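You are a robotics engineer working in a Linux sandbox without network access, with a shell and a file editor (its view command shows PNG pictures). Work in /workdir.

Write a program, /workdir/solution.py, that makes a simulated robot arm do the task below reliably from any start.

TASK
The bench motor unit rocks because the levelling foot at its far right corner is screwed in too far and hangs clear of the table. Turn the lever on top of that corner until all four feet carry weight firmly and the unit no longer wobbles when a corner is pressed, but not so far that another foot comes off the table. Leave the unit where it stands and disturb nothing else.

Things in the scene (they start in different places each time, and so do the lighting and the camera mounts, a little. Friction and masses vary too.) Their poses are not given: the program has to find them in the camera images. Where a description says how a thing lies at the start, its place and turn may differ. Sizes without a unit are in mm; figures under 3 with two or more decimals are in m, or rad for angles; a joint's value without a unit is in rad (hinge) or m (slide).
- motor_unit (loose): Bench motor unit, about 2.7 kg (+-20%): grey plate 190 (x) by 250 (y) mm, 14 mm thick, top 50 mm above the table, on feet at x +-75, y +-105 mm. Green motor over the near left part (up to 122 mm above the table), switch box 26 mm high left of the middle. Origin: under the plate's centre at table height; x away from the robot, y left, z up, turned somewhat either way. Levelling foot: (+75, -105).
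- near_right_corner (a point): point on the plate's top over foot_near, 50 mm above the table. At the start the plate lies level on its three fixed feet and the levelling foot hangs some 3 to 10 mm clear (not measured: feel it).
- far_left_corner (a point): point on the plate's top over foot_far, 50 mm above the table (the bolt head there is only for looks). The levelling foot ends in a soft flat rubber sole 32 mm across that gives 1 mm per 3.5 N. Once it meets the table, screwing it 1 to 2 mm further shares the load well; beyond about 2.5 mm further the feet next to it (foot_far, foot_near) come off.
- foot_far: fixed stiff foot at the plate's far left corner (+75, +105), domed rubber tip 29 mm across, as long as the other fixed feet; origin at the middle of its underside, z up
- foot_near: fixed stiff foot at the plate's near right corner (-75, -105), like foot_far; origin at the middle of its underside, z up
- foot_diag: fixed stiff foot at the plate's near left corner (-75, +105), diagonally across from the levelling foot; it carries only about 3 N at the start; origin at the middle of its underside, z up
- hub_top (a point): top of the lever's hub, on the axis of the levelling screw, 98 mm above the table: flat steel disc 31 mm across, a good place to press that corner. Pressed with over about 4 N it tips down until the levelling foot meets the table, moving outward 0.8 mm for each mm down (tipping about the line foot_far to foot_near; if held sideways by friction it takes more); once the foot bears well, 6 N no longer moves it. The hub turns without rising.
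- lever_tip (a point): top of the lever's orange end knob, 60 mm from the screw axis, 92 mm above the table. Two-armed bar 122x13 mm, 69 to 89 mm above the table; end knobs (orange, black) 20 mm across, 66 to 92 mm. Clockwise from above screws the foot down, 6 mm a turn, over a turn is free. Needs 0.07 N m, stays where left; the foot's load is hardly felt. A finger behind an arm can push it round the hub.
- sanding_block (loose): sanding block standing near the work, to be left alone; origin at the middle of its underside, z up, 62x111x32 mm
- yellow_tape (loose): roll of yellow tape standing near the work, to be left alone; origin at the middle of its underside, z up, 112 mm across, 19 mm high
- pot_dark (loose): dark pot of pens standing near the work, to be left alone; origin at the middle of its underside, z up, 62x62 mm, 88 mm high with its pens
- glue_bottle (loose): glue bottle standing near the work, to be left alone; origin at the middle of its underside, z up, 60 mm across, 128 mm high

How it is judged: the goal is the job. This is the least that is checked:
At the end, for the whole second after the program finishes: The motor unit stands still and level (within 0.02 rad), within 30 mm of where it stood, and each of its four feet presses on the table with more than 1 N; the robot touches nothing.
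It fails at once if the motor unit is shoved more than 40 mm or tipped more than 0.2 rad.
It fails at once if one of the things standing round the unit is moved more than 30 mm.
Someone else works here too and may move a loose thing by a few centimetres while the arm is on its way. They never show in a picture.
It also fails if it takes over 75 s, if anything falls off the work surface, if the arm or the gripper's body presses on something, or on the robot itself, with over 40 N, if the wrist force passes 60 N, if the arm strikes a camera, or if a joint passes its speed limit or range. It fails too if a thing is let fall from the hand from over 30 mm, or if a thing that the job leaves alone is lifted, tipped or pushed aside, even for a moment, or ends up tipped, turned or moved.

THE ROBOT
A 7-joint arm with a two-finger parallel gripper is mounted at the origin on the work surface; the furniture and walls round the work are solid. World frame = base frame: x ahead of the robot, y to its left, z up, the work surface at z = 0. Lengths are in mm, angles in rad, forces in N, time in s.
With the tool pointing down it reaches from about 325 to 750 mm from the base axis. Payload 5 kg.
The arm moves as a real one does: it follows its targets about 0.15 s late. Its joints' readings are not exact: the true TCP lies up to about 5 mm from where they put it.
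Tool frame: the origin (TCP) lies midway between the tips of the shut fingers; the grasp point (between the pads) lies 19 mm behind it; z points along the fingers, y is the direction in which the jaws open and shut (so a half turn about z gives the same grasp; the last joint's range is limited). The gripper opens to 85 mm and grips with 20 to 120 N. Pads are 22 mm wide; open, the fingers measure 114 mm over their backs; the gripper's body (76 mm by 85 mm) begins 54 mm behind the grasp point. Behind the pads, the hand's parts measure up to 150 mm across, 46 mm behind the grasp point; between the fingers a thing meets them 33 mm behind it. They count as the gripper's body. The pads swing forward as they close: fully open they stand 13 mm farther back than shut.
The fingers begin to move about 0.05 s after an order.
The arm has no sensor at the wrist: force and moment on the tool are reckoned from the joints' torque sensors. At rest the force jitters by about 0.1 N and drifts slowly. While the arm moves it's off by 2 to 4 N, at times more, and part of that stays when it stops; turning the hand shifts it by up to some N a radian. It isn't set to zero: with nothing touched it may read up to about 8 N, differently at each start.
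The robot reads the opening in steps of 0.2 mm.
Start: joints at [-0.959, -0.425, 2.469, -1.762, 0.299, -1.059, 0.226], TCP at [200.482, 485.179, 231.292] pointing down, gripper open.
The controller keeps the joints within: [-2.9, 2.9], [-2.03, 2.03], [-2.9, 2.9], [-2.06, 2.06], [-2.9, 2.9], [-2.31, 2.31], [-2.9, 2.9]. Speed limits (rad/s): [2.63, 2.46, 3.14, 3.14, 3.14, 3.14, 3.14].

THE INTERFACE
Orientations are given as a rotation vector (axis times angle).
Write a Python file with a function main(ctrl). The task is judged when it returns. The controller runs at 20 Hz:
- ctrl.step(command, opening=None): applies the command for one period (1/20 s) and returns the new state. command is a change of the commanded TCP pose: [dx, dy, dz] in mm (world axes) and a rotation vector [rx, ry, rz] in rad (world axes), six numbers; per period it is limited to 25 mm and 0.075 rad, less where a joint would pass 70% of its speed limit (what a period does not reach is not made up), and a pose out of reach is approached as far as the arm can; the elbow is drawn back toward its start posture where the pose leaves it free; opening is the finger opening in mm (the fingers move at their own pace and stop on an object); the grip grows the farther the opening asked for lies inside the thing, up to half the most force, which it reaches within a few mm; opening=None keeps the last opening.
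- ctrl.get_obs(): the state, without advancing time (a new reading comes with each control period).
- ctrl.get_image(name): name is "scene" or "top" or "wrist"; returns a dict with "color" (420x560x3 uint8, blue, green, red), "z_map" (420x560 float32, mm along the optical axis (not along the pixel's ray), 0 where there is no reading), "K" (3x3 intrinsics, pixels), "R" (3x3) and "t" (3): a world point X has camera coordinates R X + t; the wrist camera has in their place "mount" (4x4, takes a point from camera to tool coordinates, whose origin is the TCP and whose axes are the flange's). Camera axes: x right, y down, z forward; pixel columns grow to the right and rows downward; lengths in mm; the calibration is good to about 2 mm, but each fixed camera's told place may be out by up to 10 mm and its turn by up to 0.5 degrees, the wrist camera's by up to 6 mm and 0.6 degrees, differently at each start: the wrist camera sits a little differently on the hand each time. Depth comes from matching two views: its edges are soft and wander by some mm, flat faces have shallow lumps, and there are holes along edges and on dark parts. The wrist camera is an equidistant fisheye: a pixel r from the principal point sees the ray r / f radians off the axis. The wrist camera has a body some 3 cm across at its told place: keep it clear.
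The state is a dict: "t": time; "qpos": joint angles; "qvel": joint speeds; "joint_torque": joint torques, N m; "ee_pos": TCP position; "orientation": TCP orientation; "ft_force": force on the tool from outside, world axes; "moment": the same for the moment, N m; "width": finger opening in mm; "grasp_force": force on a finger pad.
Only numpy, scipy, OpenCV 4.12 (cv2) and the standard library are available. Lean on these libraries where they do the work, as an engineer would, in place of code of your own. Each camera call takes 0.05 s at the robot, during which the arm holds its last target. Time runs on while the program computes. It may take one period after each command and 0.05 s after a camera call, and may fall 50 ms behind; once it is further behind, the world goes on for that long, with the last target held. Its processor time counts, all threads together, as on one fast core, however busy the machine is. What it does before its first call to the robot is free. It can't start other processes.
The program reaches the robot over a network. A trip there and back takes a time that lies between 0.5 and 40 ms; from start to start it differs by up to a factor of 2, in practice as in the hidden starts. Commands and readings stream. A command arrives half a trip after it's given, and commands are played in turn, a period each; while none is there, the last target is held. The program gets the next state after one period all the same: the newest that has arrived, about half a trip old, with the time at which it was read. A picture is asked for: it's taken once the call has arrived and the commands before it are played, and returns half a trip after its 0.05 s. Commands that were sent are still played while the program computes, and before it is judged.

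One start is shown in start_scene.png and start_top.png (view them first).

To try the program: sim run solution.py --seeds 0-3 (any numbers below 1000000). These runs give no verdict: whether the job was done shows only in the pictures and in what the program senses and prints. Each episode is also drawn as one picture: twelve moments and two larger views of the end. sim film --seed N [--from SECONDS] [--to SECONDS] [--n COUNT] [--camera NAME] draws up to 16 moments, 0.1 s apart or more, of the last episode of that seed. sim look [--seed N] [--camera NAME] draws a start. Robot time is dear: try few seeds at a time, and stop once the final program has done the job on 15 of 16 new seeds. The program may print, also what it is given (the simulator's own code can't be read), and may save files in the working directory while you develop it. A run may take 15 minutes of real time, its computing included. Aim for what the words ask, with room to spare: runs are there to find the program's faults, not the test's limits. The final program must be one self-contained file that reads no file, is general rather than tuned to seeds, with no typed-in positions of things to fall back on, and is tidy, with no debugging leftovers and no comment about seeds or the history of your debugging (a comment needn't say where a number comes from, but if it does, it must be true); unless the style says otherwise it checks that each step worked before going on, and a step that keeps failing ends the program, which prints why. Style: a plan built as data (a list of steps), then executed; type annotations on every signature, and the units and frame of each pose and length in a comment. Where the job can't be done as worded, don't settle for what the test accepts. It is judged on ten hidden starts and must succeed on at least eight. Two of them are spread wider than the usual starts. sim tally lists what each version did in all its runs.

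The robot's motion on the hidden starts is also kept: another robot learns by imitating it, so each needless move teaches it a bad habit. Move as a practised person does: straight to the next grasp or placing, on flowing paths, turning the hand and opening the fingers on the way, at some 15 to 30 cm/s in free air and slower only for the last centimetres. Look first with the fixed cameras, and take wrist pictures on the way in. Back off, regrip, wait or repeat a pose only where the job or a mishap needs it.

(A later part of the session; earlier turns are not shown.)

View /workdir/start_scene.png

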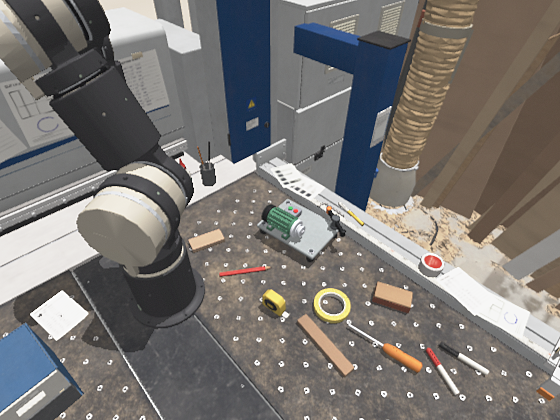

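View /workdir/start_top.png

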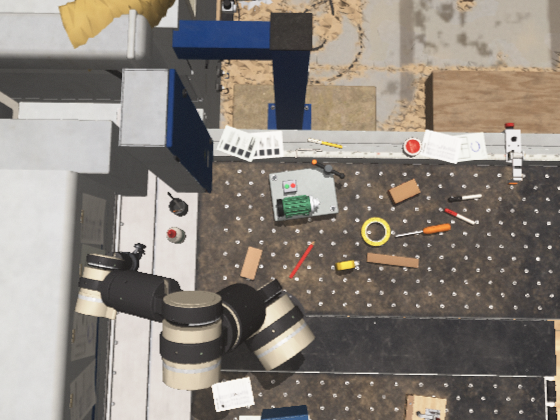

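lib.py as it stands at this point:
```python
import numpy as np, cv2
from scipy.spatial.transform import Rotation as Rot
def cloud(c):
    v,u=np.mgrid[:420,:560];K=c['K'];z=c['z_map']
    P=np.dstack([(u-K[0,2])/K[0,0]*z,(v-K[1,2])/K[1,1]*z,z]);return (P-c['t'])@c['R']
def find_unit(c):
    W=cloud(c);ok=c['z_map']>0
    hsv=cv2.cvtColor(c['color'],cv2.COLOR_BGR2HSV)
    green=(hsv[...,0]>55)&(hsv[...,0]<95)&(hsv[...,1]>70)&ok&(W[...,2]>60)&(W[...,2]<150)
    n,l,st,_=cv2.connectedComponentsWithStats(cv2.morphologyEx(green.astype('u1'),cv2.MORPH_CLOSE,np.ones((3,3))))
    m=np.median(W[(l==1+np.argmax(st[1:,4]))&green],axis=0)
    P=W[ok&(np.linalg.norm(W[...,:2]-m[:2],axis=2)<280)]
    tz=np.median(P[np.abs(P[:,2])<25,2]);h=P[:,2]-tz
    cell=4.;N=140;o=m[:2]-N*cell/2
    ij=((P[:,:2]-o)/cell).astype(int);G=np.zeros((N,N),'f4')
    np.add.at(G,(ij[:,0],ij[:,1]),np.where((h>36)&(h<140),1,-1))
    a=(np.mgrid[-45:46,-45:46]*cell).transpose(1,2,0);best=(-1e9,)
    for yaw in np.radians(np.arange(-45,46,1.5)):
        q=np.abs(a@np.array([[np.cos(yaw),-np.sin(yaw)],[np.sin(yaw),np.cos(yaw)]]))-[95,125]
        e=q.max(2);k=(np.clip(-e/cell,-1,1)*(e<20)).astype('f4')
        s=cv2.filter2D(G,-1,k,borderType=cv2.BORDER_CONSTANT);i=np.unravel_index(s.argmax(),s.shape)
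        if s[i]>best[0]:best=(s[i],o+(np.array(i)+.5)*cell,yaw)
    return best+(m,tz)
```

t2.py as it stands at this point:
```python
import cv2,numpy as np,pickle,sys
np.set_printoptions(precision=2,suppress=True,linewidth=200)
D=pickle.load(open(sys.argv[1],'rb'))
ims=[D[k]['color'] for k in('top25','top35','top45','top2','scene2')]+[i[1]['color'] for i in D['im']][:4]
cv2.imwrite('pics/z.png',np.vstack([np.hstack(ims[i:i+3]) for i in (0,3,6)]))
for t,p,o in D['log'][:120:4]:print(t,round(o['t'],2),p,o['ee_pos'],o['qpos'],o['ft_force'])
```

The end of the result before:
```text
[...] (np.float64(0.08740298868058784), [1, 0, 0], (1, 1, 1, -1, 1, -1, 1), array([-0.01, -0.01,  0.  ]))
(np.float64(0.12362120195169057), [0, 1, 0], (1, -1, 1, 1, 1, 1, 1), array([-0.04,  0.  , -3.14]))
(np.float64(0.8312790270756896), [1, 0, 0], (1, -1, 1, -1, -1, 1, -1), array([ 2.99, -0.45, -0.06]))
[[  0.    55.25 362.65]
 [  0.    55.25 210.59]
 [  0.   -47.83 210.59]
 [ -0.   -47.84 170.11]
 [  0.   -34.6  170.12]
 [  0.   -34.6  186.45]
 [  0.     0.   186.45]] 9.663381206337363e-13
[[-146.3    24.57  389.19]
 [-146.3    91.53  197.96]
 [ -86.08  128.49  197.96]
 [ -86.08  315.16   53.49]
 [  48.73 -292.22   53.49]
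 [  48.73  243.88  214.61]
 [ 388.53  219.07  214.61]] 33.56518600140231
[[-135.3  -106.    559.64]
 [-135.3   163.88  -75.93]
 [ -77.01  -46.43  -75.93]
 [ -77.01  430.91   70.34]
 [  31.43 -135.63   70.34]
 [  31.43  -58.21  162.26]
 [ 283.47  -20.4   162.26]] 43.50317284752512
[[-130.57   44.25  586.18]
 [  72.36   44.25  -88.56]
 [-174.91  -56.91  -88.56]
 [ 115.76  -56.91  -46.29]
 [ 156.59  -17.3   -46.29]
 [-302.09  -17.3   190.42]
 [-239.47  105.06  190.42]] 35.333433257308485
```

```bash
cd /workdir; cat > kin.py <<'E'
import numpy as np
from scipy.spatial.transform import Rotation as Rot
AX=np.array([[0,0,1],[0,1,0],[0,0,1],[0,-1,0],[0,0,1],[0,-1,0],[0,0,1]],float)
OFF=np.array([[0,0,362.65],[0,110.5,0],[0,0,421.18],[0,-95.67,0],[0,0,340.23],[0,-69.2,0],[0,0,372.9]])
def fk(q):
    R=np.eye(3);p=np.zeros(3);F=[]
    for i in range(7):
        R=R@Rot.from_rotvec(q[i]*AX[i]).as_matrix();F.append((R,p.copy()));p=p+R@OFF[i]
    Rt=R@np.diag([-1,-1,1.])
    J=np.array([np.r_[np.cross(r@a,p-o)/1000,r@a] for (r,o),a in zip(F,AX)]).T
    return p,Rt,F,J
E
cat > t3.py <<'E'
import pickle,cv2
from kin import *;from lib import cloud
np.set_printoptions(precision=3,suppress=True,linewidth=200)
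D=pickle.load(open('d/ex0.pkl','rb'))
o=D['im'][3][2];p,R,F,J=fk(o['qpos']);print(p,o['ee_pos']);print([f[1] for f in F])
W=np.vstack([cloud(D[k])[D[k]['z_map']>0] for k in('top2','scene2')]);C=np.vstack([D[k]['color'][D[k]['z_map']>0] for k in('top2','scene2')])
out=[]
Wl=(W-F[5][1])@F[4][0]
for X,a,b,m in((W-[500,100,0],0,1,W[:,2]>300),(Wl,1,2,np.abs(Wl[:,0])<80),(Wl,1,0,np.abs(Wl[:,2])<80)):
    im=np.full((600,600,3),(200,255,200),'u1')
    r=(300-X[m,b]).astype(int);q=(X[m,a]+300).astype(int);g=(r>=0)&(r<598)&(q>=0)&(q<598)
    for i in range(3):
      for j in range(3): im[r[g]+i,q[g]+j]=C[m][g]
    for z in range(0,600,50): cv2.line(im,(0,z),(600,z),(0,0,255));cv2.line(im,(z,0),(z,600),(0,0,255));cv2.putText(im,str(300-z),(0,z),0,.4,0);cv2.putText(im,str(z-300),(z,12),0,.4,0)
    out.append(im)
cv2.imwrite('pics/z.png',np.hstack(out))
q0=D['log'][0][2]['qpos']
for i in range(85,260,8):
    o=D['log'][i][2];q=o['qpos'];J=fk(q)[3];n=np.linalg.svd(J)[2][-1];n*=np.sign(n[2])
    print(i,D['log'][i][0],q,n@(q0-q),n@o['qvel'],o['ft_force'],o['ee_pos']-D['log'][i][1])
E
python3 t3.py
```

View /workdir/pics/z.png

```text
[550.776  45.378 129.823] [550.776  45.378 129.813]
[array([0., 0., 0.]), array([  0.  ,   0.  , 362.65]), array([ 97.089, -52.763, 362.65 ]), array([264.371, 255.055, 596.441]), array([285.416, 191.624, 664.898]), array([573.58 , 111.968, 502.5  ]), array([555.246,  45.242, 502.696])]
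85  [-2.071 -1.191  1.714 -1.566  1.181 -1.45  -0.468] 1.6689017093357295 0.5776937061625789 [-3.31  -3.01  -0.241] [-6.038 18.148 -0.202]
93  [-2.053 -1.093  1.824 -1.587  1.077 -1.348 -0.4  ] 1.435590554850316 0.38505142553905497 [-2.886 -3.341  1.487] [-5.333 16.661 13.614]
101  [-2.056 -1.068  1.978 -1.645  1.048 -1.192 -0.374] 1.1955668815303144 0.4253908750574912 [-2.761 -4.017 -1.222] [-6.726 18.087 10.235]
109  [-2.065 -1.009  2.073 -1.666  0.982 -1.108 -0.32 ] 1.0060165337577693 0.3907140833689537 [-4.618 -2.627 -1.143] [-5.796 17.828  0.088]
117  [-2.074 -0.961  2.15  -1.678  0.91  -1.052 -0.261] 0.8423472341609977 0.3289038999844965 [-2.662 -1.859 -0.494] [-6.643 16.598  3.729]
125 press0.25 [-2.095 -0.927  2.234 -1.694  0.862 -0.987 -0.216] 0.684764298991204 0.27730991192533905 [-2.815 -3.691 -0.657] [-6.459 16.948  0.414]
133 press0.25 [-2.109 -0.89   2.292 -1.703  0.806 -0.95  -0.167] 0.5539730896171848 0.25461380515207527 [-3.593 -3.366 -0.377] [-6.036 17.615  0.271]
141 press0.25 [-2.123 -0.861  2.343 -1.71   0.756 -0.922 -0.123] 0.438577385568162 0.22362740910567766 [-2.369 -3.866  0.41 ] [-6.236 17.253 -0.212]
149 press0.25 [-2.137 -0.837  2.388 -1.716  0.712 -0.899 -0.083] 0.3358964597513388 0.19525029219538478 [-2.949 -3.597  0.594] [-6.208 17.282 -0.15 ]
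157 press0.25 [-2.151 -0.817  2.428 -1.721  0.674 -0.879 -0.048] 0.24580546220027427 0.16763709678768357 [-3.401 -3.249  0.787] [-6.199 17.309 -0.138]
165 press0.25 [-2.164 -0.802  2.463 -1.726  0.642 -0.863 -0.017] 0.16719991688135555 0.14395930397852766 [-2.984 -3.391  0.797] [-6.202 17.294 -0.149]
173 press0.25 [-2.176 -0.789  2.494 -1.729  0.613 -0.849  0.009] 0.09890614062251436 0.12380766855176284 [-2.887 -2.975  0.848] [-6.2   17.304 -0.141]
181 press0.25 [-2.188 -0.78   2.521 -1.732  0.589 -0.837  0.032] 0.03984576716399471 0.1100398877852589 [-3.72  -3.205  0.334] [-6.198 17.303 -0.142]
189 press0.25 [-2.198 -0.772  2.545 -1.735  0.569 -0.827  0.052] -0.011068458932581115 0.09176075845416415 [-2.805 -3.451  0.533] [-6.2   17.313 -0.141]
197 press0.25 [-2.208 -0.767  2.566 -1.737  0.551 -0.818  0.069] -0.05479511493322026 0.07971177356749007 [-1.961 -3.147  0.271] [-6.191 17.321 -0.135]
205 press0.25 [-2.216 -0.762  2.585 -1.739  0.536 -0.81   0.083] -0.09224278828741966 0.06903566221234088 [-1.915 -3.452 -0.307] [-6.189 17.33  -0.136]
213 press0.25 [-2.224 -0.759  2.601 -1.741  0.523 -0.802  0.096] -0.12424252987635016 0.058564648910624635 [-1.526 -3.632 -0.549] [-6.193 17.327 -0.14 ]
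221 press0.25 [-2.231 -0.758  2.615 -1.743  0.513 -0.795  0.106] -0.15023410605689785 0.046223277254632336 [-1.704 -4.35  -0.861] [-6.189 17.322 -0.136]
229 press0.25 [-2.236 -0.757  2.626 -1.744  0.505 -0.789  0.113] -0.17064144450182295 0.03647250113943348 [-2.247 -4.187  0.059] [-6.194 17.327 -0.135]
237 press0.25 [-2.241 -0.757  2.636 -1.745  0.499 -0.783  0.12 ] -0.18699498793601388 0.031501203314779035 [-2.955 -3.326  0.727] [-6.15  17.383 -0.041]
245 press0.25 [-2.246 -0.758  2.644 -1.746  0.494 -0.778  0.124] -0.20024201782787032 0.02296907964505338 [-3.016 -3.516  0.659] [-6.088 17.441  0.087]
253 press0.25 [-2.25  -0.76   2.652 -1.747  0.491 -0.773  0.128] -0.2104770074039556 0.02356131692911072 [-2.262 -3.069  0.591] [-6.191 17.322 -0.132]
```

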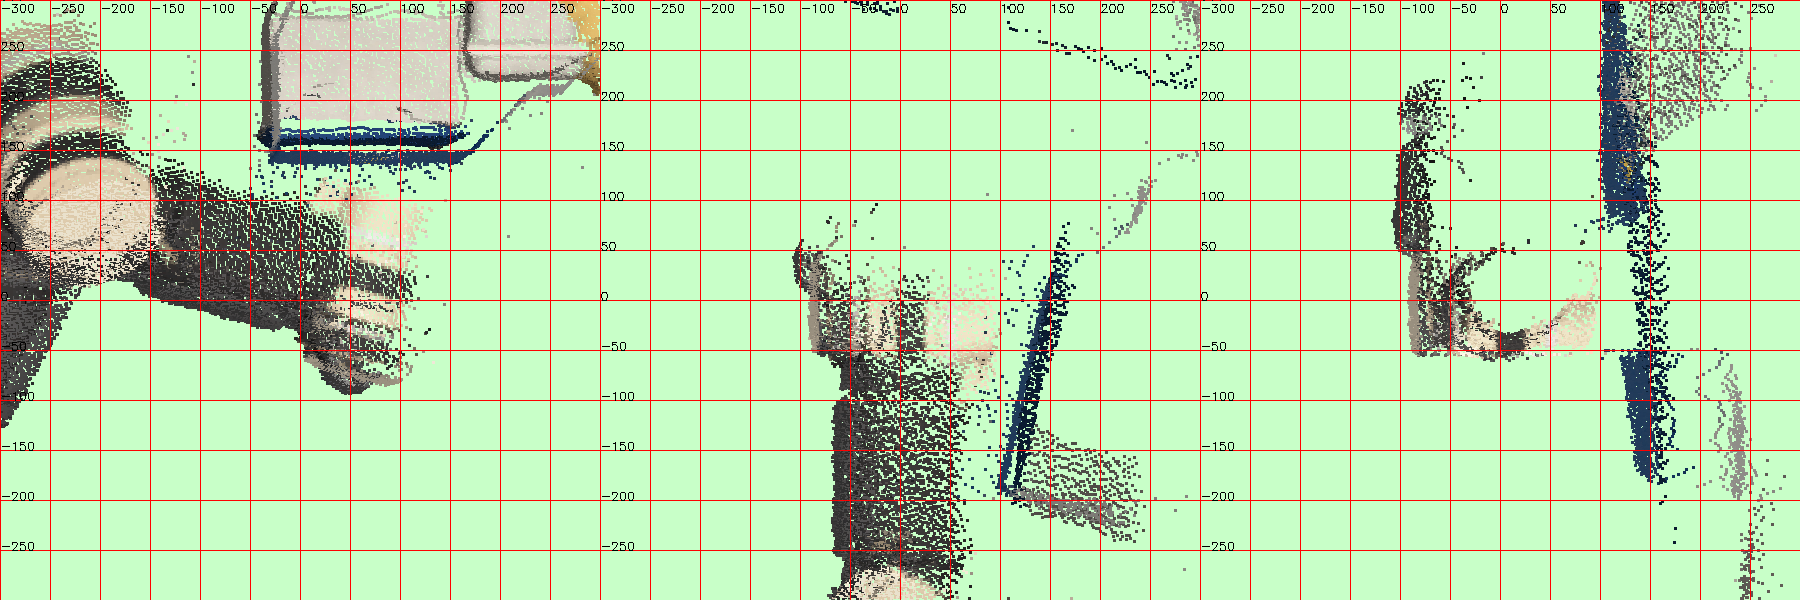

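```bash
cd /workdir; cat > t4.py <<'E'
import pickle,cv2
from kin import *
np.set_printoptions(precision=3,suppress=True,linewidth=200)
D=pickle.load(open('d/ex0.pkl','rb'))
q0=D['log'][0][2]['qpos'];A=[];b=[]
for i in range(56,400,4):
    o=D['log'][i][2];q=o['qpos'];J=fk(q)[3];n=np.linalg.svd(J)[2][-1];n*=np.sign(n[2])
    o1,o2=D['log'][i-2][2],D['log'][i+2][2]
    A.append(n*(q0-q));b.append(n@(o2['qpos']-o1['qpos'])/.2)
A=np.array(A);b=np.array(b)
for a,y in list(zip(A,b))[::3]:print(a,round(y,3))
m=np.arange(len(b))>16
import itertools
res=[]
for w in itertools.product([0,1],repeat=7):
    if sum(w):
        x=A[m]@w;k=x@b[m]/(x@x);res.append((np.std(k*x-b[m]),w,k))
print(*sorted(res)[:5],sep='\n')
def plot(series,name,W=1500,H=330):
    ims=[]
    for lab,y in series:
        im=np.full((H,W,3),255,'u1');y=np.array(y);lo,hi=y.min(),y.max()
        for g in np.linspace(lo,hi,6):
            r=int(H-15-(g-lo)/(hi-lo)*(H-30));cv2.line(im,(0,r),(W,r),(220,220,220));cv2.putText(im,'%.2f'%g,(0,r),0,.4,0)
        cv2.polylines(im,[np.c_[np.arange(len(y))*W/len(y),H-15-(y-lo)/(hi-lo)*(H-30)].astype('i4')],False,(200,0,0));cv2.putText(im,lab,(700,15),0,.5,0);ims.append(im)
    cv2.imwrite(name,np.vstack(ims))
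L=[l[2] for l in D['log'][110:]]
plot([('z',[o['ee_pos'][2] for o in L]),('fz',[o['ft_force'][2] for o in L]),('my',[o['moment'][1] for o in L])],'pics/z.png')
E
python3 t4.py
```

View /workdir/pics/z.png

```text
[ 0.357  0.47   0.61  -0.011  0.31   0.524  0.23 ] 0.07
[0.26  0.443 0.519 0.006 0.424 0.369 0.177] 0.505
[0.159 0.38  0.416 0.017 0.44  0.225 0.184] 0.612
[0.084 0.308 0.321 0.015 0.386 0.128 0.213] 0.331
[-0.018  0.272  0.22   0.007  0.373  0.035  0.228] 0.403
[-0.069  0.217  0.164  0.006  0.327  0.     0.216] 0.284
[-0.123  0.178  0.107  0.004  0.295 -0.025  0.199] 0.276
[-0.163  0.148  0.067  0.003  0.256 -0.033  0.174] 0.226
[-0.197  0.126  0.034  0.003  0.222 -0.036  0.149] 0.183
[-0.225  0.111  0.005  0.002  0.194 -0.036  0.126] 0.148
[-0.249  0.099 -0.018  0.002  0.171 -0.036  0.107] 0.119
[-0.269  0.091 -0.038  0.001  0.153 -0.035  0.092] 0.095
[-0.285  0.085 -0.054  0.001  0.139 -0.034  0.079] 0.076
[-0.298  0.081 -0.068  0.001  0.127 -0.033  0.069] 0.06
[-0.307  0.078 -0.078  0.001  0.119 -0.032  0.062] 0.043
[-0.314  0.076 -0.086  0.001  0.114 -0.032  0.056] 0.032
[-0.318  0.075 -0.092  0.001  0.11  -0.032  0.053] 0.023
[-0.321  0.074 -0.097  0.001  0.108 -0.032  0.05 ] 0.018
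[-0.324  0.073 -0.101  0.001  0.105 -0.032  0.048] 0.017
[-0.326  0.071 -0.101  0.     0.101 -0.031  0.044] 0.013
[-0.328  0.068 -0.101  0.     0.098 -0.03   0.04 ] 0.01
[-0.329  0.066 -0.101 -0.     0.094 -0.03   0.037] 0.01
[-0.33   0.064 -0.1   -0.001  0.091 -0.029  0.033] 0.009
[-0.331  0.062 -0.099 -0.001  0.088 -0.028  0.03 ] 0.008
[-0.341  0.06  -0.097  0.     0.079 -0.023  0.027] 0.01
[-0.348  0.061 -0.098  0.001  0.074 -0.02   0.026] 0.01
[-0.347  0.062 -0.102  0.001  0.077 -0.022  0.028] 0.005
[-0.346  0.063 -0.106  0.001  0.079 -0.024  0.029] 0.004
[-0.345  0.064 -0.109  0.001  0.082 -0.025  0.03 ] 0.004
(np.float64(0.004256913407100394), (0, 0, 1, 0, 0, 0, 1), np.float64(0.739047537023846))
(np.float64(0.00443423897205094), (0, 0, 1, 1, 1, 0, 1), np.float64(0.4495829281510716))
(np.float64(0.0044800687829015), (0, 0, 1, 0, 1, 0, 1), np.float64(0.45271116654535937))
(np.float64(0.004593355474154232), (0, 0, 1, 1, 0, 0, 1), np.float64(0.735095333706426))
(np.float64(0.004944369700795165), (0, 0, 0, 0, 0, 1, 1), np.float64(1.5938645655374524))
```

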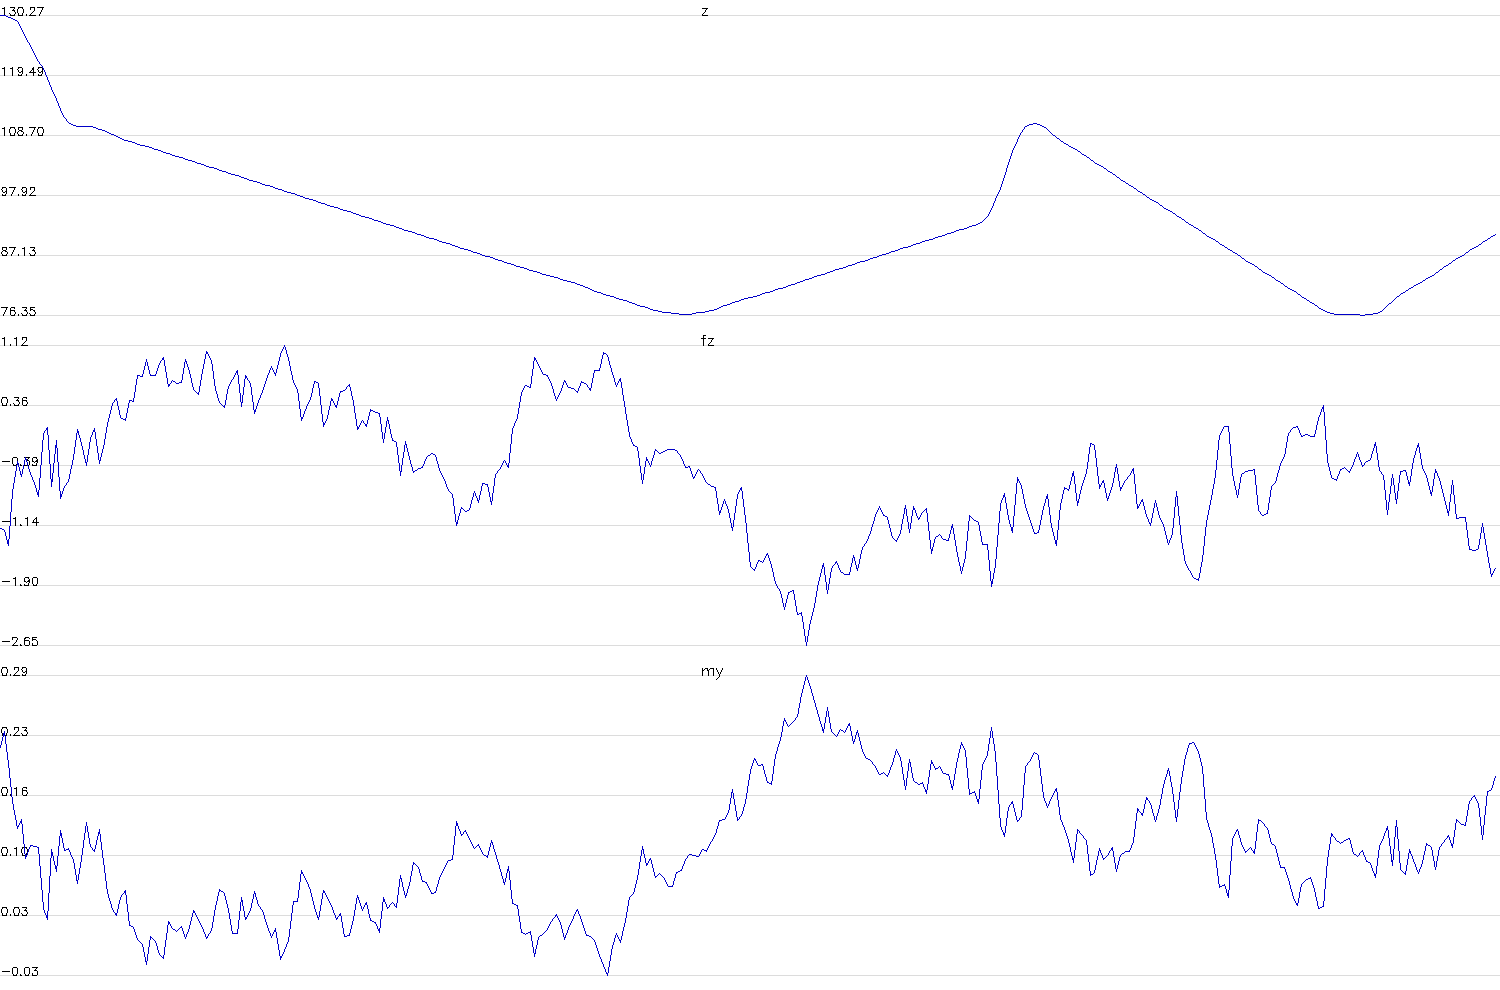

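```bash
cd /workdir; cat > t5.py <<'E'
from kin import *
import itertools
np.set_printoptions(precision=2,suppress=True,linewidth=200)
q0=np.array([-0.959,-0.425,2.469,-1.762,0.299,-1.059,0.226])
BOX=[(np.array([465,232,165]),np.array([680,380,910])),(np.array([465,505,0]),np.array([700,900,510])),(np.array([-200,595,0]),np.array([500,900,590]))]
def clear(q):
    p,R,F,J=fk(q);R5=F[4][0];w=F[5][1];e=F[4][1]
    th=np.linspace(0,6.28,16)
    H=np.array([w+R5@[55*np.cos(t),y,55*np.sin(t)] for y in(-90,0,95) for t in th])
    S=[(x,0) for x in H]+[(e+(w-e)*u,65) for u in np.linspace(0,.85,8)]+[(e,90)]+[(p-R[:,2]*u,45) for u in(80,150,250,330)]+[(p+R@[70,10,-143],25)]
    X=np.array([s[0] for s in S]);r=np.array([s[1] for s in S])
    return [round((np.linalg.norm(np.maximum(0,np.maximum(lo-X,X-hi)),axis=1)-r).min()) for lo,hi in BOX]
def run(poses):
    q=q0.copy();out=[]
    for p,R in poses:
        qp=q.copy();J=fk(q)[3];n=np.linalg.svd(J)[2][-1];n*=np.sign(n[2])
        q=q+n*.05*.36*(n@(q0-q)+.2)
        for _ in range(2):
            pp,RR,F,J=fk(q);q=q+np.linalg.pinv(J)@np.r_[(p-pp)/1000,(R*Rot.from_matrix(RR).inv()).as_rotvec()]
        out.append((q,np.abs(q-qp).max()*20,clear(q)))
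    return out
def path(hub,c1,c2,lean,yaw,N=60,zf=180):
    p0,R0,_,_=fk(q0);R0=Rot.from_matrix(R0);R1=Rot.from_rotvec([np.radians(lean),0,0])*Rot.from_euler('xz',[np.pi,np.radians(yaw)])
    p3=np.r_[hub,zf];d=(R1*R0.inv()).as_rotvec();P=[]
    for i in range(1,N+1):
        u=i/N;u=u*u*(3-2*u)
        P.append(((1-u)**3*p0+3*u*(1-u)**2*c1+3*u*u*(1-u)*c2+u**3*p3,Rot.from_rotvec(d*u)*R0))
    for z in np.linspace(zf,90,40):P.append((np.r_[hub,z],R1))
    for a in np.linspace(0,12.6,60):P.append((np.r_[hub+45*np.array([np.cos(a),-np.sin(a)]),75],R1))
    return P
if __name__=='__main__':
  for hub in ([560,70.],[590,-110.]):
    hub=np.array(hub)
    for lean,yaw,(cx,cy,cz) in itertools.product((15,),(0,),itertools.product((300,350,400),(60,160),(231,330,400))):
        p0=fk(q0)[0];c=np.array([cx,cy,cz]);p3=np.r_[hub,180]
        o=run(path(hub,p0+(c-p0)*2/3,p3+(c-p3)*2/3,lean,yaw));Q=np.array([x[0] for x in o]);C=np.array([x[2] for x in o])
        print(hub,lean,yaw,c,'clr',C[:60].min(0),C[60:,0].min(),'q4',Q[:,3].min().round(2),'v',max(x[1] for x in o[:60]).round(2),Q[59],Q[99])
E
python3 t5.py
```

```text
[560.  70.] 15 0 [300  60 231] clr [ 50 177  25] 64 q4 -2.38 v 2.72 [-0.95  0.65  1.53 -1.87 -0.47 -1.14  0.71] [-0.85  0.77  1.35 -1.94 -0.63 -0.97  0.74]
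[560.  70.] 15 0 [300  60 330] clr [ 50 177  25] 64 q4 -2.26 v 2.53 [-0.95  0.66  1.54 -1.87 -0.48 -1.14  0.71] [-0.85  0.77  1.36 -1.94 -0.63 -0.97  0.74]
[560.  70.] 15 0 [300  60 400] clr [ 50 177  25] 64 q4 -2.17 v 2.3 [-0.96  0.66  1.55 -1.87 -0.48 -1.15  0.72] [-0.85  0.77  1.36 -1.94 -0.63 -0.97  0.75]
[560.  70.] 15 0 [300 160 231] clr [ 20 167  24] 64 q4 -2.32 v 1.96 [-0.94  0.64  1.51 -1.86 -0.46 -1.13  0.69] [-0.84  0.77  1.35 -1.94 -0.62 -0.97  0.74]
[560.  70.] 15 0 [300 160 330] clr [ 20 167  24] 64 q4 -2.2 v 2.08 [-0.94  0.65  1.53 -1.86 -0.47 -1.14  0.7 ] [-0.85  0.77  1.35 -1.94 -0.63 -0.97  0.74]
[560.  70.] 15 0 [300 160 400] clr [ 20 167  24] 64 q4 -2.12 v 2.01 [-0.95  0.65  1.53 -1.87 -0.47 -1.14  0.71] [-0.85  0.77  1.35 -1.94 -0.63 -0.97  0.74]
[560.  70.] 15 0 [350  60 231] clr [ 30 166  25] 64 q4 -2.32 v 2.21 [-0.94  0.64  1.52 -1.86 -0.46 -1.13  0.69] [-0.84  0.77  1.35 -1.94 -0.62 -0.97  0.74]
[560.  70.] 15 0 [350  60 330] clr [ 30 166  25] 64 q4 -2.21 v 2.09 [-0.94  0.65  1.53 -1.86 -0.47 -1.14  0.7 ] [-0.85  0.77  1.35 -1.94 -0.63 -0.97  0.74]
[560.  70.] 15 0 [350  60 400] clr [ 30 166  25] 64 q4 -2.13 v 2.24 [-0.95  0.65  1.54 -1.87 -0.47 -1.14  0.71] [-0.85  0.77  1.36 -1.94 -0.63 -0.97  0.74]
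[560.  70.] 15 0 [350 160 231] clr [  0 153  24] 64 q4 -2.25 v 1.7 [-0.93  0.63  1.5  -1.86 -0.45 -1.12  0.68] [-0.84  0.77  1.34 -1.94 -0.62 -0.97  0.73]
[560.  70.] 15 0 [350 160 330] clr [  0 153  24] 64 q4 -2.15 v 1.69 [-0.94  0.64  1.51 -1.86 -0.46 -1.13  0.69] [-0.84  0.77  1.35 -1.94 -0.62 -0.97  0.74]
[560.  70.] 15 0 [350 160 400] clr [  0 153  24] 64 q4 -2.11 v 1.75 [-0.94  0.64  1.52 -1.86 -0.46 -1.13  0.7 ] [-0.84  0.77  1.35 -1.94 -0.62 -0.97  0.74]
[560.  70.] 15 0 [400  60 231] clr [ 10 155  25] 64 q4 -2.27 v 1.73 [-0.93  0.63  1.5  -1.86 -0.45 -1.13  0.68] [-0.84  0.77  1.34 -1.94 -0.62 -0.97  0.74]
[560.  70.] 15 0 [400  60 330] clr [ 10 155  25] 64 q4 -2.17 v 1.99 [-0.94  0.64  1.51 -1.86 -0.46 -1.13  0.69] [-0.84  0.77  1.35 -1.94 -0.62 -0.97  0.74]
[560.  70.] 15 0 [400  60 400] clr [ 10 155  25] 64 q4 -2.11 v 1.96 [-0.94  0.65  1.52 -1.86 -0.46 -1.13  0.7 ] [-0.84  0.77  1.35 -1.94 -0.63 -0.97  0.74]
[560.  70.] 15 0 [400 160 231] clr [-19 140  24] 64 q4 -2.18 v 1.65 [-0.92  0.62  1.48 -1.85 -0.44 -1.12  0.67] [-0.84  0.76  1.34 -1.94 -0.62 -0.96  0.73]
[560.  70.] 15 0 [400 160 330] clr [-19 140  24] 64 q4 -2.11 v 1.49 [-0.93  0.63  1.49 -1.86 -0.45 -1.12  0.68] [-0.84  0.77  1.34 -1.94 -0.62 -0.97  0.73]
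[560.  70.] 15 0 [400 160 400] clr [-19 140  24] 64 q4 -2.11 v 1.48 [-0.93  0.64  1.5  -1.86 -0.45 -1.13  0.69] [-0.84  0.77  1.35 -1.94 -0.62 -0.97  0.74]
[ 590. -110.] 15 0 [300  60 231] clr [ 65 178  25] 225 q4 -2.4 v 2.82 [-1.13  0.82  1.52 -1.62 -0.58 -1.39  0.41] [-1.07  0.91  1.37 -1.69 -0.68 -1.22  0.41]
[ 590. -110.] 15 0 [300  60 330] clr [ 65 178  25] 225 q4 -2.28 v 2.63 [-1.13  0.83  1.54 -1.62 -0.59 -1.4   0.43] [-1.07  0.92  1.38 -1.7  -0.68 -1.23  0.41]
[ 590. -110.] 15 0 [300  60 400] clr [ 65 178  25] 225 q4 -2.19 v 2.46 [-1.14  0.84  1.56 -1.63 -0.6  -1.41  0.44] [-1.07  0.92  1.38 -1.7  -0.68 -1.23  0.42]
[ 590. -110.] 15 0 [300 160 231] clr [ 40 168  24] 225 q4 -2.35 v 2.48 [-1.12  0.81  1.5  -1.61 -0.57 -1.38  0.4 ] [-1.06  0.91  1.36 -1.69 -0.67 -1.22  0.41]
[ 590. -110.] 15 0 [300 160 330] clr [ 40 168  24] 225 q4 -2.23 v 2.11 [-1.13  0.82  1.52 -1.62 -0.58 -1.39  0.42] [-1.07  0.91  1.37 -1.69 -0.68 -1.22  0.41]
[ 590. -110.] 15 0 [300 160 400] clr [ 40 168  24] 225 q4 -2.14 v 2.14 [-1.13  0.83  1.54 -1.62 -0.59 -1.4   0.42] [-1.07  0.92  1.37 -1.69 -0.68 -1.23  0.41]
[ 590. -110.] 15 0 [350  60 231] clr [ 44 167  25] 225 q4 -2.35 v 2.25 [-1.12  0.81  1.5  -1.61 -0.57 -1.38  0.4 ] [-1.06  0.91  1.36 -1.69 -0.67 -1.22  0.4 ]
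[ 590. -110.] 15 0 [350  60 330] clr [ 44 167  25] 225 q4 -2.23 v 2.3 [-1.13  0.82  1.52 -1.62 -0.58 -1.39  0.41] [-1.07  0.91  1.37 -1.69 -0.68 -1.22  0.41]
[ 590. -110.] 15 0 [350  60 400] clr [ 44 167  25] 225 q4 -2.15 v 2.29 [-1.13  0.83  1.53 -1.62 -0.59 -1.4   0.42] [-1.07  0.92  1.37 -1.69 -0.68 -1.23  0.41]
[ 590. -110.] 15 0 [350 160 231] clr [ 19 155  24] 225 q4 -2.29 v 1.96 [-1.11  0.8   1.48 -1.61 -0.56 -1.37  0.39] [-1.06  0.91  1.36 -1.69 -0.67 -1.22  0.4 ]
[ 590. -110.] 15 0 [350 160 330] clr [ 19 155  24] 225 q4 -2.18 v 1.87 [-1.12  0.81  1.5  -1.61 -0.57 -1.38  0.4 ] [-1.06  0.91  1.36 -1.69 -0.67 -1.22  0.41]
[ 590. -110.] 15 0 [350 160 400] clr [ 19 155  24] 225 q4 -2.1 v 1.82 [-1.12  0.82  1.52 -1.62 -0.58 -1.39  0.41] [-1.07  0.91  1.37 -1.69 -0.68 -1.22  0.41]
[ 590. -110.] 15 0 [400  60 231] clr [ 22 157  25] 225 q4 -2.29 v 2.03 [-1.11  0.8   1.48 -1.61 -0.56 -1.37  0.39] [-1.06  0.91  1.36 -1.69 -0.67 -1.22  0.4 ]
[ 590. -110.] 15 0 [400  60 330] clr [ 22 157  25] 225 q4 -2.19 v 2.11 [-1.12  0.81  1.5  -1.61 -0.57 -1.38  0.4 ] [-1.06  0.91  1.36 -1.69 -0.67 -1.22  0.41]
[ 590. -110.] 15 0 [400  60 400] clr [ 22 157  25] 225 q4 -2.11 v 2.12 [-1.12  0.82  1.51 -1.62 -0.58 -1.39  0.41] [-1.07  0.91  1.37 -1.69 -0.68 -1.22  0.41]
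[ 590. -110.] 15 0 [400 160 231] clr [ -3 143  24] 225 q4 -2.22 v 1.42 [-1.1   0.79  1.46 -1.6  -0.54 -1.36  0.38] [-1.06  0.91  1.35 -1.69 -0.66 -1.21  0.4 ]
[ 590. -110.] 15 0 [400 160 330] clr [ -3 143  24] 225 q4 -2.13 v 1.59 [-1.11  0.8   1.48 -1.61 -0.56 -1.37  0.39] [-1.06  0.91  1.36 -1.69 -0.67 -1.22  0.4 ]
[ 590. -110.] 15 0 [400 160 400] clr [ -3 143  24] 225 q4 -2.05 v 1.65 [-1.12  0.81  1.49 -1.61 -0.56 -1.38  0.4 ] [-1.06  0.91  1.36 -1.69 -0.67 -1.22  0.4 ]
```

```bash
cd /workdir; cat > t6.py <<'E'
from t5 import *
from scipy.optimize import minimize
import sys
def ev(x,show=False):
    c=0
    for hub in ([540,70.],[600,-120.]):
        hub=np.array(hub);P=path(hub,x[:3],x[3:6],15,0,N=30)[:30]
        o=run2(P);Q=np.array([a[0] for a in o]);C=np.array([a[2] for a in o]);v=max(a[1] for a in o)/2
        L=np.linalg.norm(np.diff([p for p,_ in P],axis=0),axis=1).sum()
        c+=L+20*max(0,50-C[:,0].min())+5000*max(0,-2.02-Q[:,3].min())+300*max(0,v-1.5)
        if show:print(x.round(),'L',L,C.min(0),Q[:,3].min(),v,'zmax',max(p[2] for p,_ in P),'\n',Q[::4])
    return c
def run2(poses):
    q=q0.copy();out=[]
    for p,R in poses:
        qp=q.copy();J=fk(q)[3];n=np.linalg.svd(J)[2][-1];n*=np.sign(n[2])
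        q=q+n*.12*.36*(n@(q0-q))
        for _ in range(2):
            pp,RR,F,J=fk(q);q=q+np.linalg.pinv(J)@np.r_[(p-pp)/1000,(R*Rot.from_matrix(RR).inv()).as_rotvec()]
        out.append((q,np.abs(q-qp).max()*20,clear(q)))
    return out
x0=np.array(eval(sys.argv[1]),float)
r=minimize(ev,x0,method='Nelder-Mead',options=dict(maxfev=500,initial_simplex=np.vstack([x0,x0+60*np.eye(6)])));print(r.fun);ev(r.x,True)
E
export OMP_NUM_THREADS=1; for x in "[270,280,400,330,60,400]" "[330,400,400,300,-20,400]" "[250,400,450,330,0,300]"; do python3 t6.py $x > /tmp/o_$RANDOM.txt & done; wait; cat /tmp/o_*.txt
```

```text
1933.7730310776005
[308. 225. 433. 353.  42. 413.] L 689.2917139736492 [ 50 165  27] -2.019994028750018 2.1939959394595974 zmax 369.95882836786393 
 [[-0.95 -0.42  2.46 -1.77  0.3  -1.06  0.23]
 [-0.8  -0.17  2.31 -1.89  0.16 -1.12  0.36]
 [-0.92  0.37  2.64 -2.   -0.16 -1.41  0.84]
 [-1.26  0.51  2.82 -1.98 -0.12 -1.55  0.88]
 [-1.48  0.55  2.72 -1.99 -0.14 -1.52  0.8 ]
 [-1.49  0.47  2.37 -2.02 -0.18 -1.32  0.68]
 [-1.19  0.49  1.82 -1.99 -0.3  -1.15  0.65]
 [-1.    0.6   1.58 -1.94 -0.43 -1.1   0.71]]
[308. 225. 433. 353.  42. 413.] L 821.5593773537581 [ 51 165  27] -2.0033139450353232 2.2157438597077137 zmax 369.95882836786393 
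 [[-0.95 -0.42  2.46 -1.77  0.3  -1.06  0.23]
 [-0.8  -0.17  2.31 -1.89  0.16 -1.12  0.36]
 [-0.92  0.37  2.65 -2.   -0.16 -1.41  0.84]
 [-1.28  0.53  2.82 -1.99 -0.12 -1.56  0.86]
 [-1.51  0.6   2.68 -1.98 -0.16 -1.57  0.73]
 [-1.5   0.58  2.21 -1.93 -0.29 -1.45  0.52]
 [-1.25  0.72  1.72 -1.75 -0.49 -1.42  0.44]
 [-1.12  0.85  1.53 -1.58 -0.61 -1.43  0.4 ]]
1912.42980070483
[239. 382. 493. 383. -47. 394.] L 736.2366741665046 [ 50 165  25] -2.0199983069639242 2.0034904968183564 zmax 387.78939016352155 
 [[-0.96 -0.42  2.46 -1.76  0.3  -1.06  0.23]
 [-0.84 -0.26  2.34 -1.79  0.21 -1.16  0.34]
 [-0.77  0.29  2.53 -1.88 -0.15 -1.44  0.86]
 [-1.15  0.49  2.82 -1.92 -0.13 -1.58  0.98]
 [-1.43  0.6   2.74 -1.98 -0.15 -1.57  0.87]
 [-1.47  0.56  2.36 -2.02 -0.24 -1.38  0.71]
 [-1.21  0.56  1.86 -1.99 -0.36 -1.19  0.68]
 [-1.02  0.63  1.62 -1.95 -0.45 -1.11  0.74]]
[239. 382. 493. 383. -47. 394.] L 860.1421756484904 [ 54 166  25] -1.9741951167643788 2.050012672814428 zmax 387.78939016352155 
 [[-0.96 -0.42  2.46 -1.76  0.3  -1.06  0.23]
 [-0.84 -0.26  2.34 -1.79  0.21 -1.16  0.34]
 [-0.78  0.29  2.54 -1.89 -0.15 -1.44  0.86]
 [-1.17  0.51  2.83 -1.93 -0.13 -1.59  0.97]
 [-1.47  0.65  2.71 -1.97 -0.18 -1.62  0.81]
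 [-1.49  0.66  2.22 -1.92 -0.35 -1.52  0.55]
 [-1.27  0.78  1.75 -1.73 -0.54 -1.47  0.45]
 [-1.13  0.87  1.56 -1.58 -0.63 -1.45  0.42]]
1896.8126520539167
[311. 326. 439. 319. -12. 458.] L 725.3545398802073 [ 50 153  26] -2.019999985094094 2.0083105279405142 zmax 387.8421186369443 
 [[-0.96 -0.42  2.46 -1.76  0.3  -1.06  0.23]
 [-0.87 -0.26  2.35 -1.82  0.21 -1.13  0.31]
 [-0.83  0.29  2.52 -1.92 -0.15 -1.4   0.8 ]
 [-1.2   0.48  2.8  -1.92 -0.12 -1.57  0.92]
 [-1.47  0.57  2.78 -1.95 -0.12 -1.58  0.87]
 [-1.54  0.53  2.48 -2.01 -0.18 -1.4   0.74]
 [-1.25  0.5   1.9  -2.   -0.3  -1.18  0.66]
 [-1.02  0.62  1.61 -1.95 -0.44 -1.11  0.73]]
[311. 326. 439. 319. -12. 458.] L 852.6747922296536 [ 53 153  26] -1.9486758668944462 2.0543005385396724 zmax 387.8421186369443 
 [[-0.96 -0.42  2.46 -1.76  0.3  -1.06  0.23]
 [-0.87 -0.26  2.35 -1.82  0.21 -1.13  0.31]
 [-0.83  0.3   2.53 -1.93 -0.15 -1.4   0.81]
 [-1.22  0.5   2.81 -1.93 -0.12 -1.58  0.91]
 [-1.51  0.62  2.75 -1.95 -0.14 -1.63  0.79]
 [-1.56  0.62  2.31 -1.92 -0.28 -1.53  0.57]
 [-1.3   0.73  1.78 -1.75 -0.5  -1.45  0.45]
 [-1.13  0.86  1.56 -1.58 -0.62 -1.45  0.42]]
```

```bash
cd /workdir; cat >> lib.py <<'E'
def wcloud(c,o=None):
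    v,u=np.mgrid[:420,:560];K=c['K'];z=c['z_map']
    x=(u-K[0,2])/K[0,0];y=(v-K[1,2])/K[1,1];th=np.hypot(x,y)+1e-9;s=np.tan(th)/th
    P=np.dstack([x*s*z,y*s*z,z]);T=P@c['mount'][:3,:3].T+c['mount'][:3,3]
    if o is None:return T
    return T@Rot.from_rotvec(o['orientation']).as_matrix().T+o['ee_pos']
E
cat > t7.py <<'E'
import pickle;from lib import *
D=pickle.load(open('d/ex0.pkl','rb'));rows=[]
for a,c,o in D['im'][1:3]:
    W=wcloud(c,o);h=cv2.applyColorMap(np.clip((W[...,2]-30)*255/85,0,255).astype('u1'),cv2.COLORMAP_TURBO);h[c['z_map']==0]=0
    T=wcloud(c);g=cv2.applyColorMap(np.clip((T[...,2]+40)*255/50,0,255).astype('u1'),cv2.COLORMAP_TURBO);g[c['z_map']==0]=0
    f=lambda x:cv2.resize(x[250:355,170:310],None,fx=4,fy=4,interpolation=0)
    rows.append(np.hstack([c['color'],h,f(g) if rows else f(c['color'])]));print(a['t'],o['t'],a['ee_pos'],o['ee_pos'],c['mount'])
cv2.imwrite('pics/z.png',np.vstack(rows))
E
python3 t7.py
```

View /workdir/pics/z.png

```text
3.85 3.925 [475.77117206  44.45369005 202.08126398] [486.07960116  44.44223558 200.73924089] [[ 1.00862436e-04 -9.59445560e-01 -2.81893964e-01  7.06981813e+01]
 [ 9.99999897e-01 -2.80830576e-05  4.53385339e-04  1.01484562e+01]
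 [-4.42914995e-04 -2.81893980e-01  9.59445458e-01 -1.43389792e+02]
 [ 0.00000000e+00  0.00000000e+00  0.00000000e+00  1.00000000e+00]]
5.125 5.2083 [550.51950628  45.45909143 189.44482202] [550.49024077  45.17668161 189.30631244] [[ 1.00862436e-04 -9.59445560e-01 -2.81893964e-01  7.06981813e+01]
 [ 9.99999897e-01 -2.80830576e-05  4.53385339e-04  1.01484562e+01]
 [-4.42914995e-04 -2.81893980e-01  9.59445458e-01 -1.43389792e+02]
 [ 0.00000000e+00  0.00000000e+00  0.00000000e+00  1.00000000e+00]]
```

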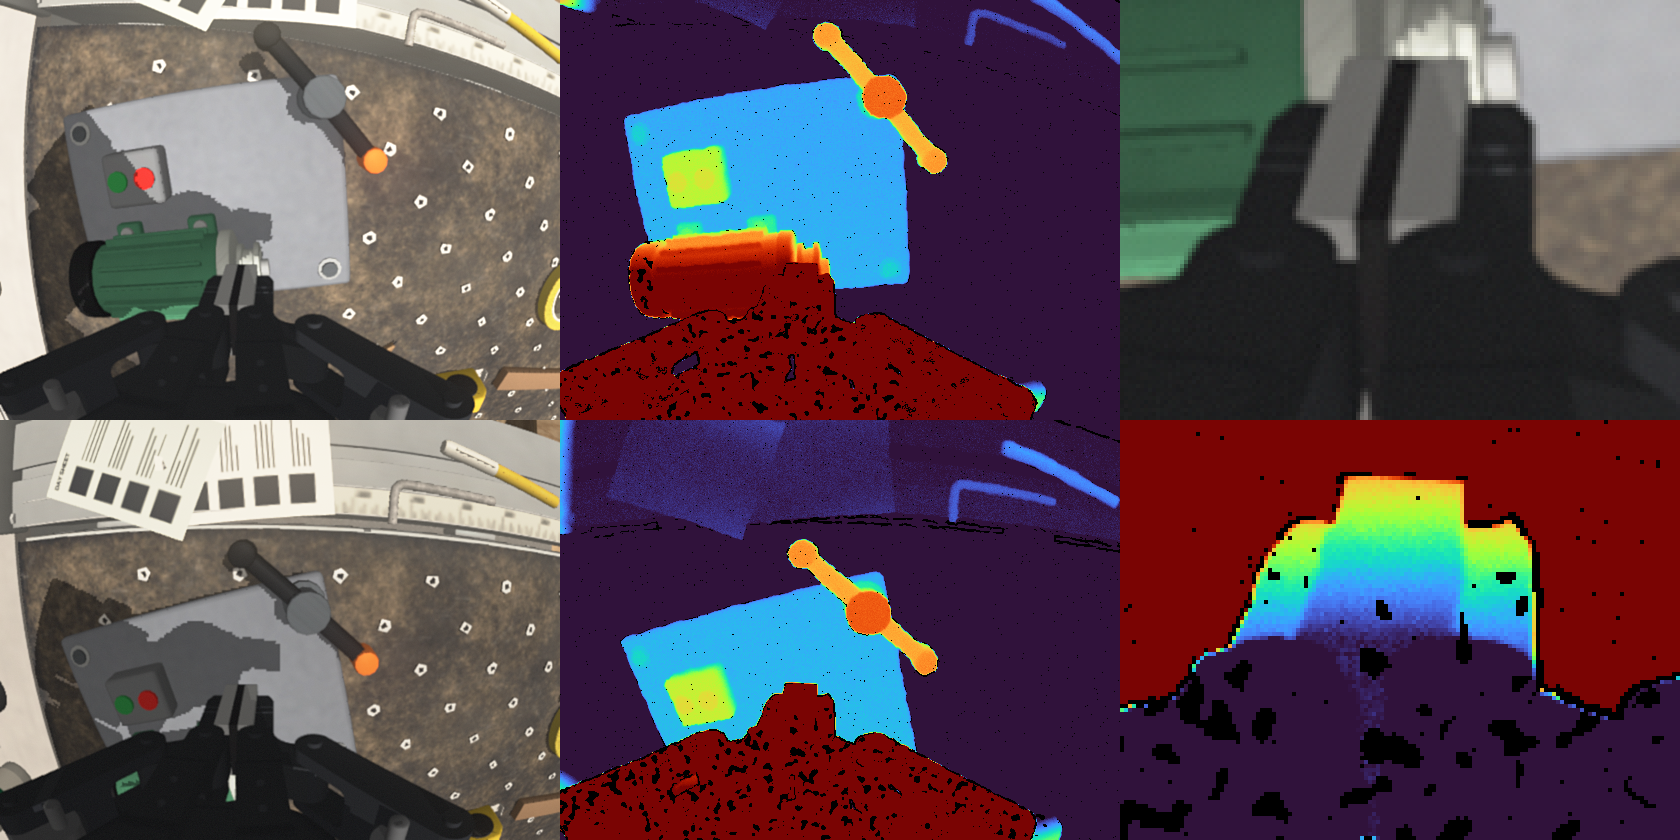

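```bash
cd /workdir; cat > t7.py <<'E'
import pickle;from lib import *
np.set_printoptions(precision=1,suppress=True,linewidth=200)
D=pickle.load(open('d/ex0.pkl','rb'))
for a,c,o in D['im'][1:3]:
    T=wcloud(c)[c['z_map']>0];T=T[T[:,2]<15]
    for z in list(range(6,-20,-2))+list(range(-20,-80,-6)):
        m=T[(T[:,2]<z)&(T[:,2]>z-2)]
        if len(m)>3:print(z,len(m),np.percentile(m[:,1],[1,50,99]),np.percentile(m[:,0],[5,50,95]))
    print()
E
python3 t7.py
sed -i 's/Rot.from_rotvec(\[np.radians(lean),0,0\])/Rot.from_rotvec(np.radians([15,10,0]))/; s/zf=180/zf=185/' t5.py
cat > t8.py <<'E'
from t5 import *
for c1,c2 in (([311,326,439],[319,-12,458]),([280,300,400],[300,-20,400]),([280,250,380],[300,-20,380]),([260,280,420],[280,-60,350]),([260,200,420],[330,-20,330])):
  for hub in ([500,80.],[560,20.],[630,-150.]):
    o=run(path(np.array(hub),np.array(c1),np.array(c2),15,0,N=76));Q=np.array([x[0] for x in o]);C=np.array([x[2] for x in o])
    print(c1,c2,hub,'clr',C[:76].min(0),C[76:,0].min(),'q4',Q[:76,3].min().round(2),Q[76:,3].min().round(2),Q[76:,3].max().round(2),'q3',Q[:,2].max().round(2),'v',max(x[1] for x in o[:76]).round(2),Q[75],Q[115])
E
python3 t8.py
```

```text
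6 11 [-27.   -6.1  22.3] [-68.1  -4.1   2.7]
4 9 [-140.5   -6.8    3.8] [-71.1  -2.5   3.2]
2 8 [-24.7   1.4  43.3] [-46.6  -1.4   2.9]
0 14 [-19.2 -10.9   7.8] [-2.3 -0.   5.3]
-2 23 [-143.9   -7.9   17.1] [-61.8   0.9   6.3]
-4 18 [-102.4   -3.9    3.4] [-33.2   1.5   6.9]
-6 54 [-91.5  -3.8  69.1] [-64.3   7.3   7.7]
-8 85 [-33.5  -4.9  27.1] [-6.9  7.2  7.9]
-10 122 [-34.8  -3.1  11.6] [-9.3  7.1  7.9]
-12 123 [-18.3  -4.2  21. ] [2.3 6.7 7.7]
-14 142 [-64.3  -3.8   8.7] [2.5 4.5 7.7]
-16 148 [-44.   -3.7  14.9] [-5.9  3.8  7.7]
-18 141 [-66.4  -3.6  17.7] [-1.1  4.9  7.8]
-20 177 [-28.2  -3.2  35.6] [-7.2  5.8  7.9]
-26 184 [-24.4  -2.9   9.6] [2.5 6.5 7.9]
-32 148 [-73.   -3.4  38.2] [-17.9   7.3   8. ]
-38 361 [-56.7  -5.3  20.2] [-12.6   4.4   8. ]
-44 291 [-46.4  -1.9  31.9] [-7.1  8.2 10.1]
-50 763 [-46.2  -7.5  30.2] [-10.9   8.    9.9]
-56 1638 [-40.6  15.8  31.7] [-11.    2.6   9. ]
-62 907 [-45.8  21.8  39.4] [-11.6   7.6   9.3]
-68 1101 [-53.4   2.3  41.9] [-10.3   8.6  13.9]
-74 1707 [-54.1   1.5  45.9] [-6.4  8.5 14.1]

4 6 [-61.  -17.8   7.7] [-22.3  -4.7   1.4]
2 12 [-52.4  -6.4  56.8] [-44.2  -4.1   4.4]
0 17 [-93.1  -7.6  27.9] [-26.9   0.2   5.6]
-2 16 [-65.4 -14.4   6.1] [-31.5   1.    6.3]
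-4 20 [-24.6  -5.7   8. ] [-48.6   6.    6.9]
-6 46 [-30.5  -2.9   9.5] [-16.8   7.2   7.9]
-8 100 [-72.4  -4.6   9.5] [-9.7  7.3  8. ]
-10 131 [-55.6  -4.    9.1] [-13.3   3.9   7.8]
-12 123 [-51.7  -4.2   8.9] [-5.2  5.9  7.9]
-14 141 [-16.9  -3.2  23.4] [2.3 5.8 7.8]
-16 144 [-40.5  -3.3   8.8] [2.7 4.7 7.9]
-18 145 [-17.7  -4.1  34.2] [2.6 6.1 7.9]
-20 151 [-31.   -3.9  52.5] [-6.4  6.9  8. ]
-26 174 [-35.7  -3.9  18.1] [-2.3  4.4  7.9]
-32 130 [-63.2  -3.3  45.9] [-21.8   7.3   8. ]
-38 329 [-43.   -5.3  37.6] [-12.1   4.3   8. ]
-44 324 [-57.9  -4.   46.5] [-10.3   8.2  10.1]
-50 767 [-40.5  -7.3  28.6] [-11.   8.  10.]
-56 1494 [-40.4  15.4  31.5] [-11.3   3.4   9. ]
-62 882 [-49.2  21.9  39.3] [-11.4   7.8   9.7]
-68 1068 [-49.9   3.9  45.8] [-10.8   8.7  14. ]
-74 1606 [-53.4   4.1  45.7] [-7.5  8.  14.1]

[311, 326, 439] [319, -12, 458] [500, 80.0] clr [ 41 148  24] 54 q4 -1.9 -2.09 -1.75 q3 2.74 v 1.34 [-0.93  0.67  1.56 -1.84 -0.37 -1.3   0.72] [-0.84  0.8   1.39 -1.92 -0.52 -1.13  0.74]
[311, 326, 439] [319, -12, 458] [560, 20.0] clr [ 37 148  24] 105 q4 -1.87 -1.86 -1.47 q3 2.72 v 1.38 [-0.9   0.82  1.51 -1.59 -0.5  -1.5   0.62] [-0.85  0.93  1.37 -1.67 -0.61 -1.33  0.62]
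[311, 326, 439] [319, -12, 458] [630, -150.0] clr [ 38 148  24] 261 q4 -1.87 -1.4 -0.67 q3 2.72 v 1.4 [-0.85  1.06  1.51 -1.   -0.8  -1.9   0.27] [-0.87  1.15  1.42 -1.12 -0.83 -1.73  0.27]
[280, 300, 400] [300, -20, 400] [500, 80.0] clr [ 63 164  24] 54 q4 -2.01 -2.09 -1.75 q3 2.81 v 1.4 [-0.93  0.67  1.57 -1.84 -0.37 -1.3   0.72] [-0.84  0.8   1.39 -1.92 -0.53 -1.13  0.74]
[280, 300, 400] [300, -20, 400] [560, 20.0] clr [ 60 164  24] 105 q4 -2.0 -1.86 -1.47 q3 2.8 v 1.45 [-0.9   0.82  1.51 -1.59 -0.5  -1.5   0.62] [-0.85  0.93  1.37 -1.67 -0.61 -1.33  0.62]
[280, 300, 400] [300, -20, 400] [630, -150.0] clr [ 61 164  24] 261 q4 -2.0 -1.4 -0.67 q3 2.8 v 1.47 [-0.85  1.06  1.51 -1.   -0.8  -1.9   0.27] [-0.87  1.15  1.42 -1.12 -0.83 -1.73  0.27]
[280, 250, 380] [300, -20, 380] [500, 80.0] clr [ 71 170  24] 54 q4 -2.06 -2.09 -1.75 q3 2.84 v 1.51 [-0.93  0.67  1.56 -1.84 -0.37 -1.3   0.72] [-0.84  0.8   1.39 -1.92 -0.53 -1.13  0.74]
[280, 250, 380] [300, -20, 380] [560, 20.0] clr [ 68 170  24] 105 q4 -2.06 -1.86 -1.47 q3 2.83 v 1.51 [-0.9   0.82  1.51 -1.59 -0.5  -1.5   0.62] [-0.85  0.93  1.37 -1.67 -0.61 -1.33  0.62]
[280, 250, 380] [300, -20, 380] [630, -150.0] clr [ 69 170  24] 261 q4 -2.06 -1.4 -0.67 q3 2.82 v 1.52 [-0.85  1.06  1.51 -1.   -0.79 -1.9   0.27] [-0.87  1.15  1.42 -1.12 -0.83 -1.73  0.27]
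[260, 280, 420] [280, -60, 350] [500, 80.0] clr [ 86 174  24] 54 q4 -2.09 -2.09 -1.75 q3 2.89 v 1.5 [-0.94  0.68  1.58 -1.84 -0.38 -1.31  0.73] [-0.84  0.8   1.4  -1.92 -0.53 -1.13  0.74]
[260, 280, 420] [280, -60, 350] [560, 20.0] clr [ 82 174  24] 105 q4 -2.07 -1.86 -1.47 q3 2.88 v 1.5 [-0.9   0.82  1.52 -1.59 -0.51 -1.5   0.63] [-0.85  0.93  1.38 -1.67 -0.61 -1.33  0.62]
[260, 280, 420] [280, -60, 350] [630, -150.0] clr [ 83 174  24] 261 q4 -2.07 -1.4 -0.67 q3 2.88 v 1.51 [-0.86  1.06  1.52 -1.   -0.8  -1.91  0.27] [-0.87  1.15  1.42 -1.12 -0.83 -1.73  0.27]
[260, 200, 420] [330, -20, 330] [500, 80.0] clr [ 78 179  24] 54 q4 -2.07 -2.09 -1.75 q3 2.87 v 1.7 [-0.94  0.67  1.57 -1.84 -0.37 -1.3   0.73] [-0.84  0.8   1.39 -1.92 -0.53 -1.13  0.74]
[260, 200, 420] [330, -20, 330] [560, 20.0] clr [ 76 179  24] 105 q4 -2.07 -1.86 -1.47 q3 2.86 v 1.7 [-0.9   0.82  1.51 -1.59 -0.5  -1.5   0.62] [-0.85  0.93  1.37 -1.67 -0.61 -1.33  0.62]
[260, 200, 420] [330, -20, 330] [630, -150.0] clr [ 77 179  24] 261 q4 -2.07 -1.4 -0.67 q3 2.86 v 1.71 [-0.85  1.06  1.51 -1.   -0.79 -1.9   0.27] [-0.87  1.15  1.42 -1.12 -0.83 -1.73  0.27]
```

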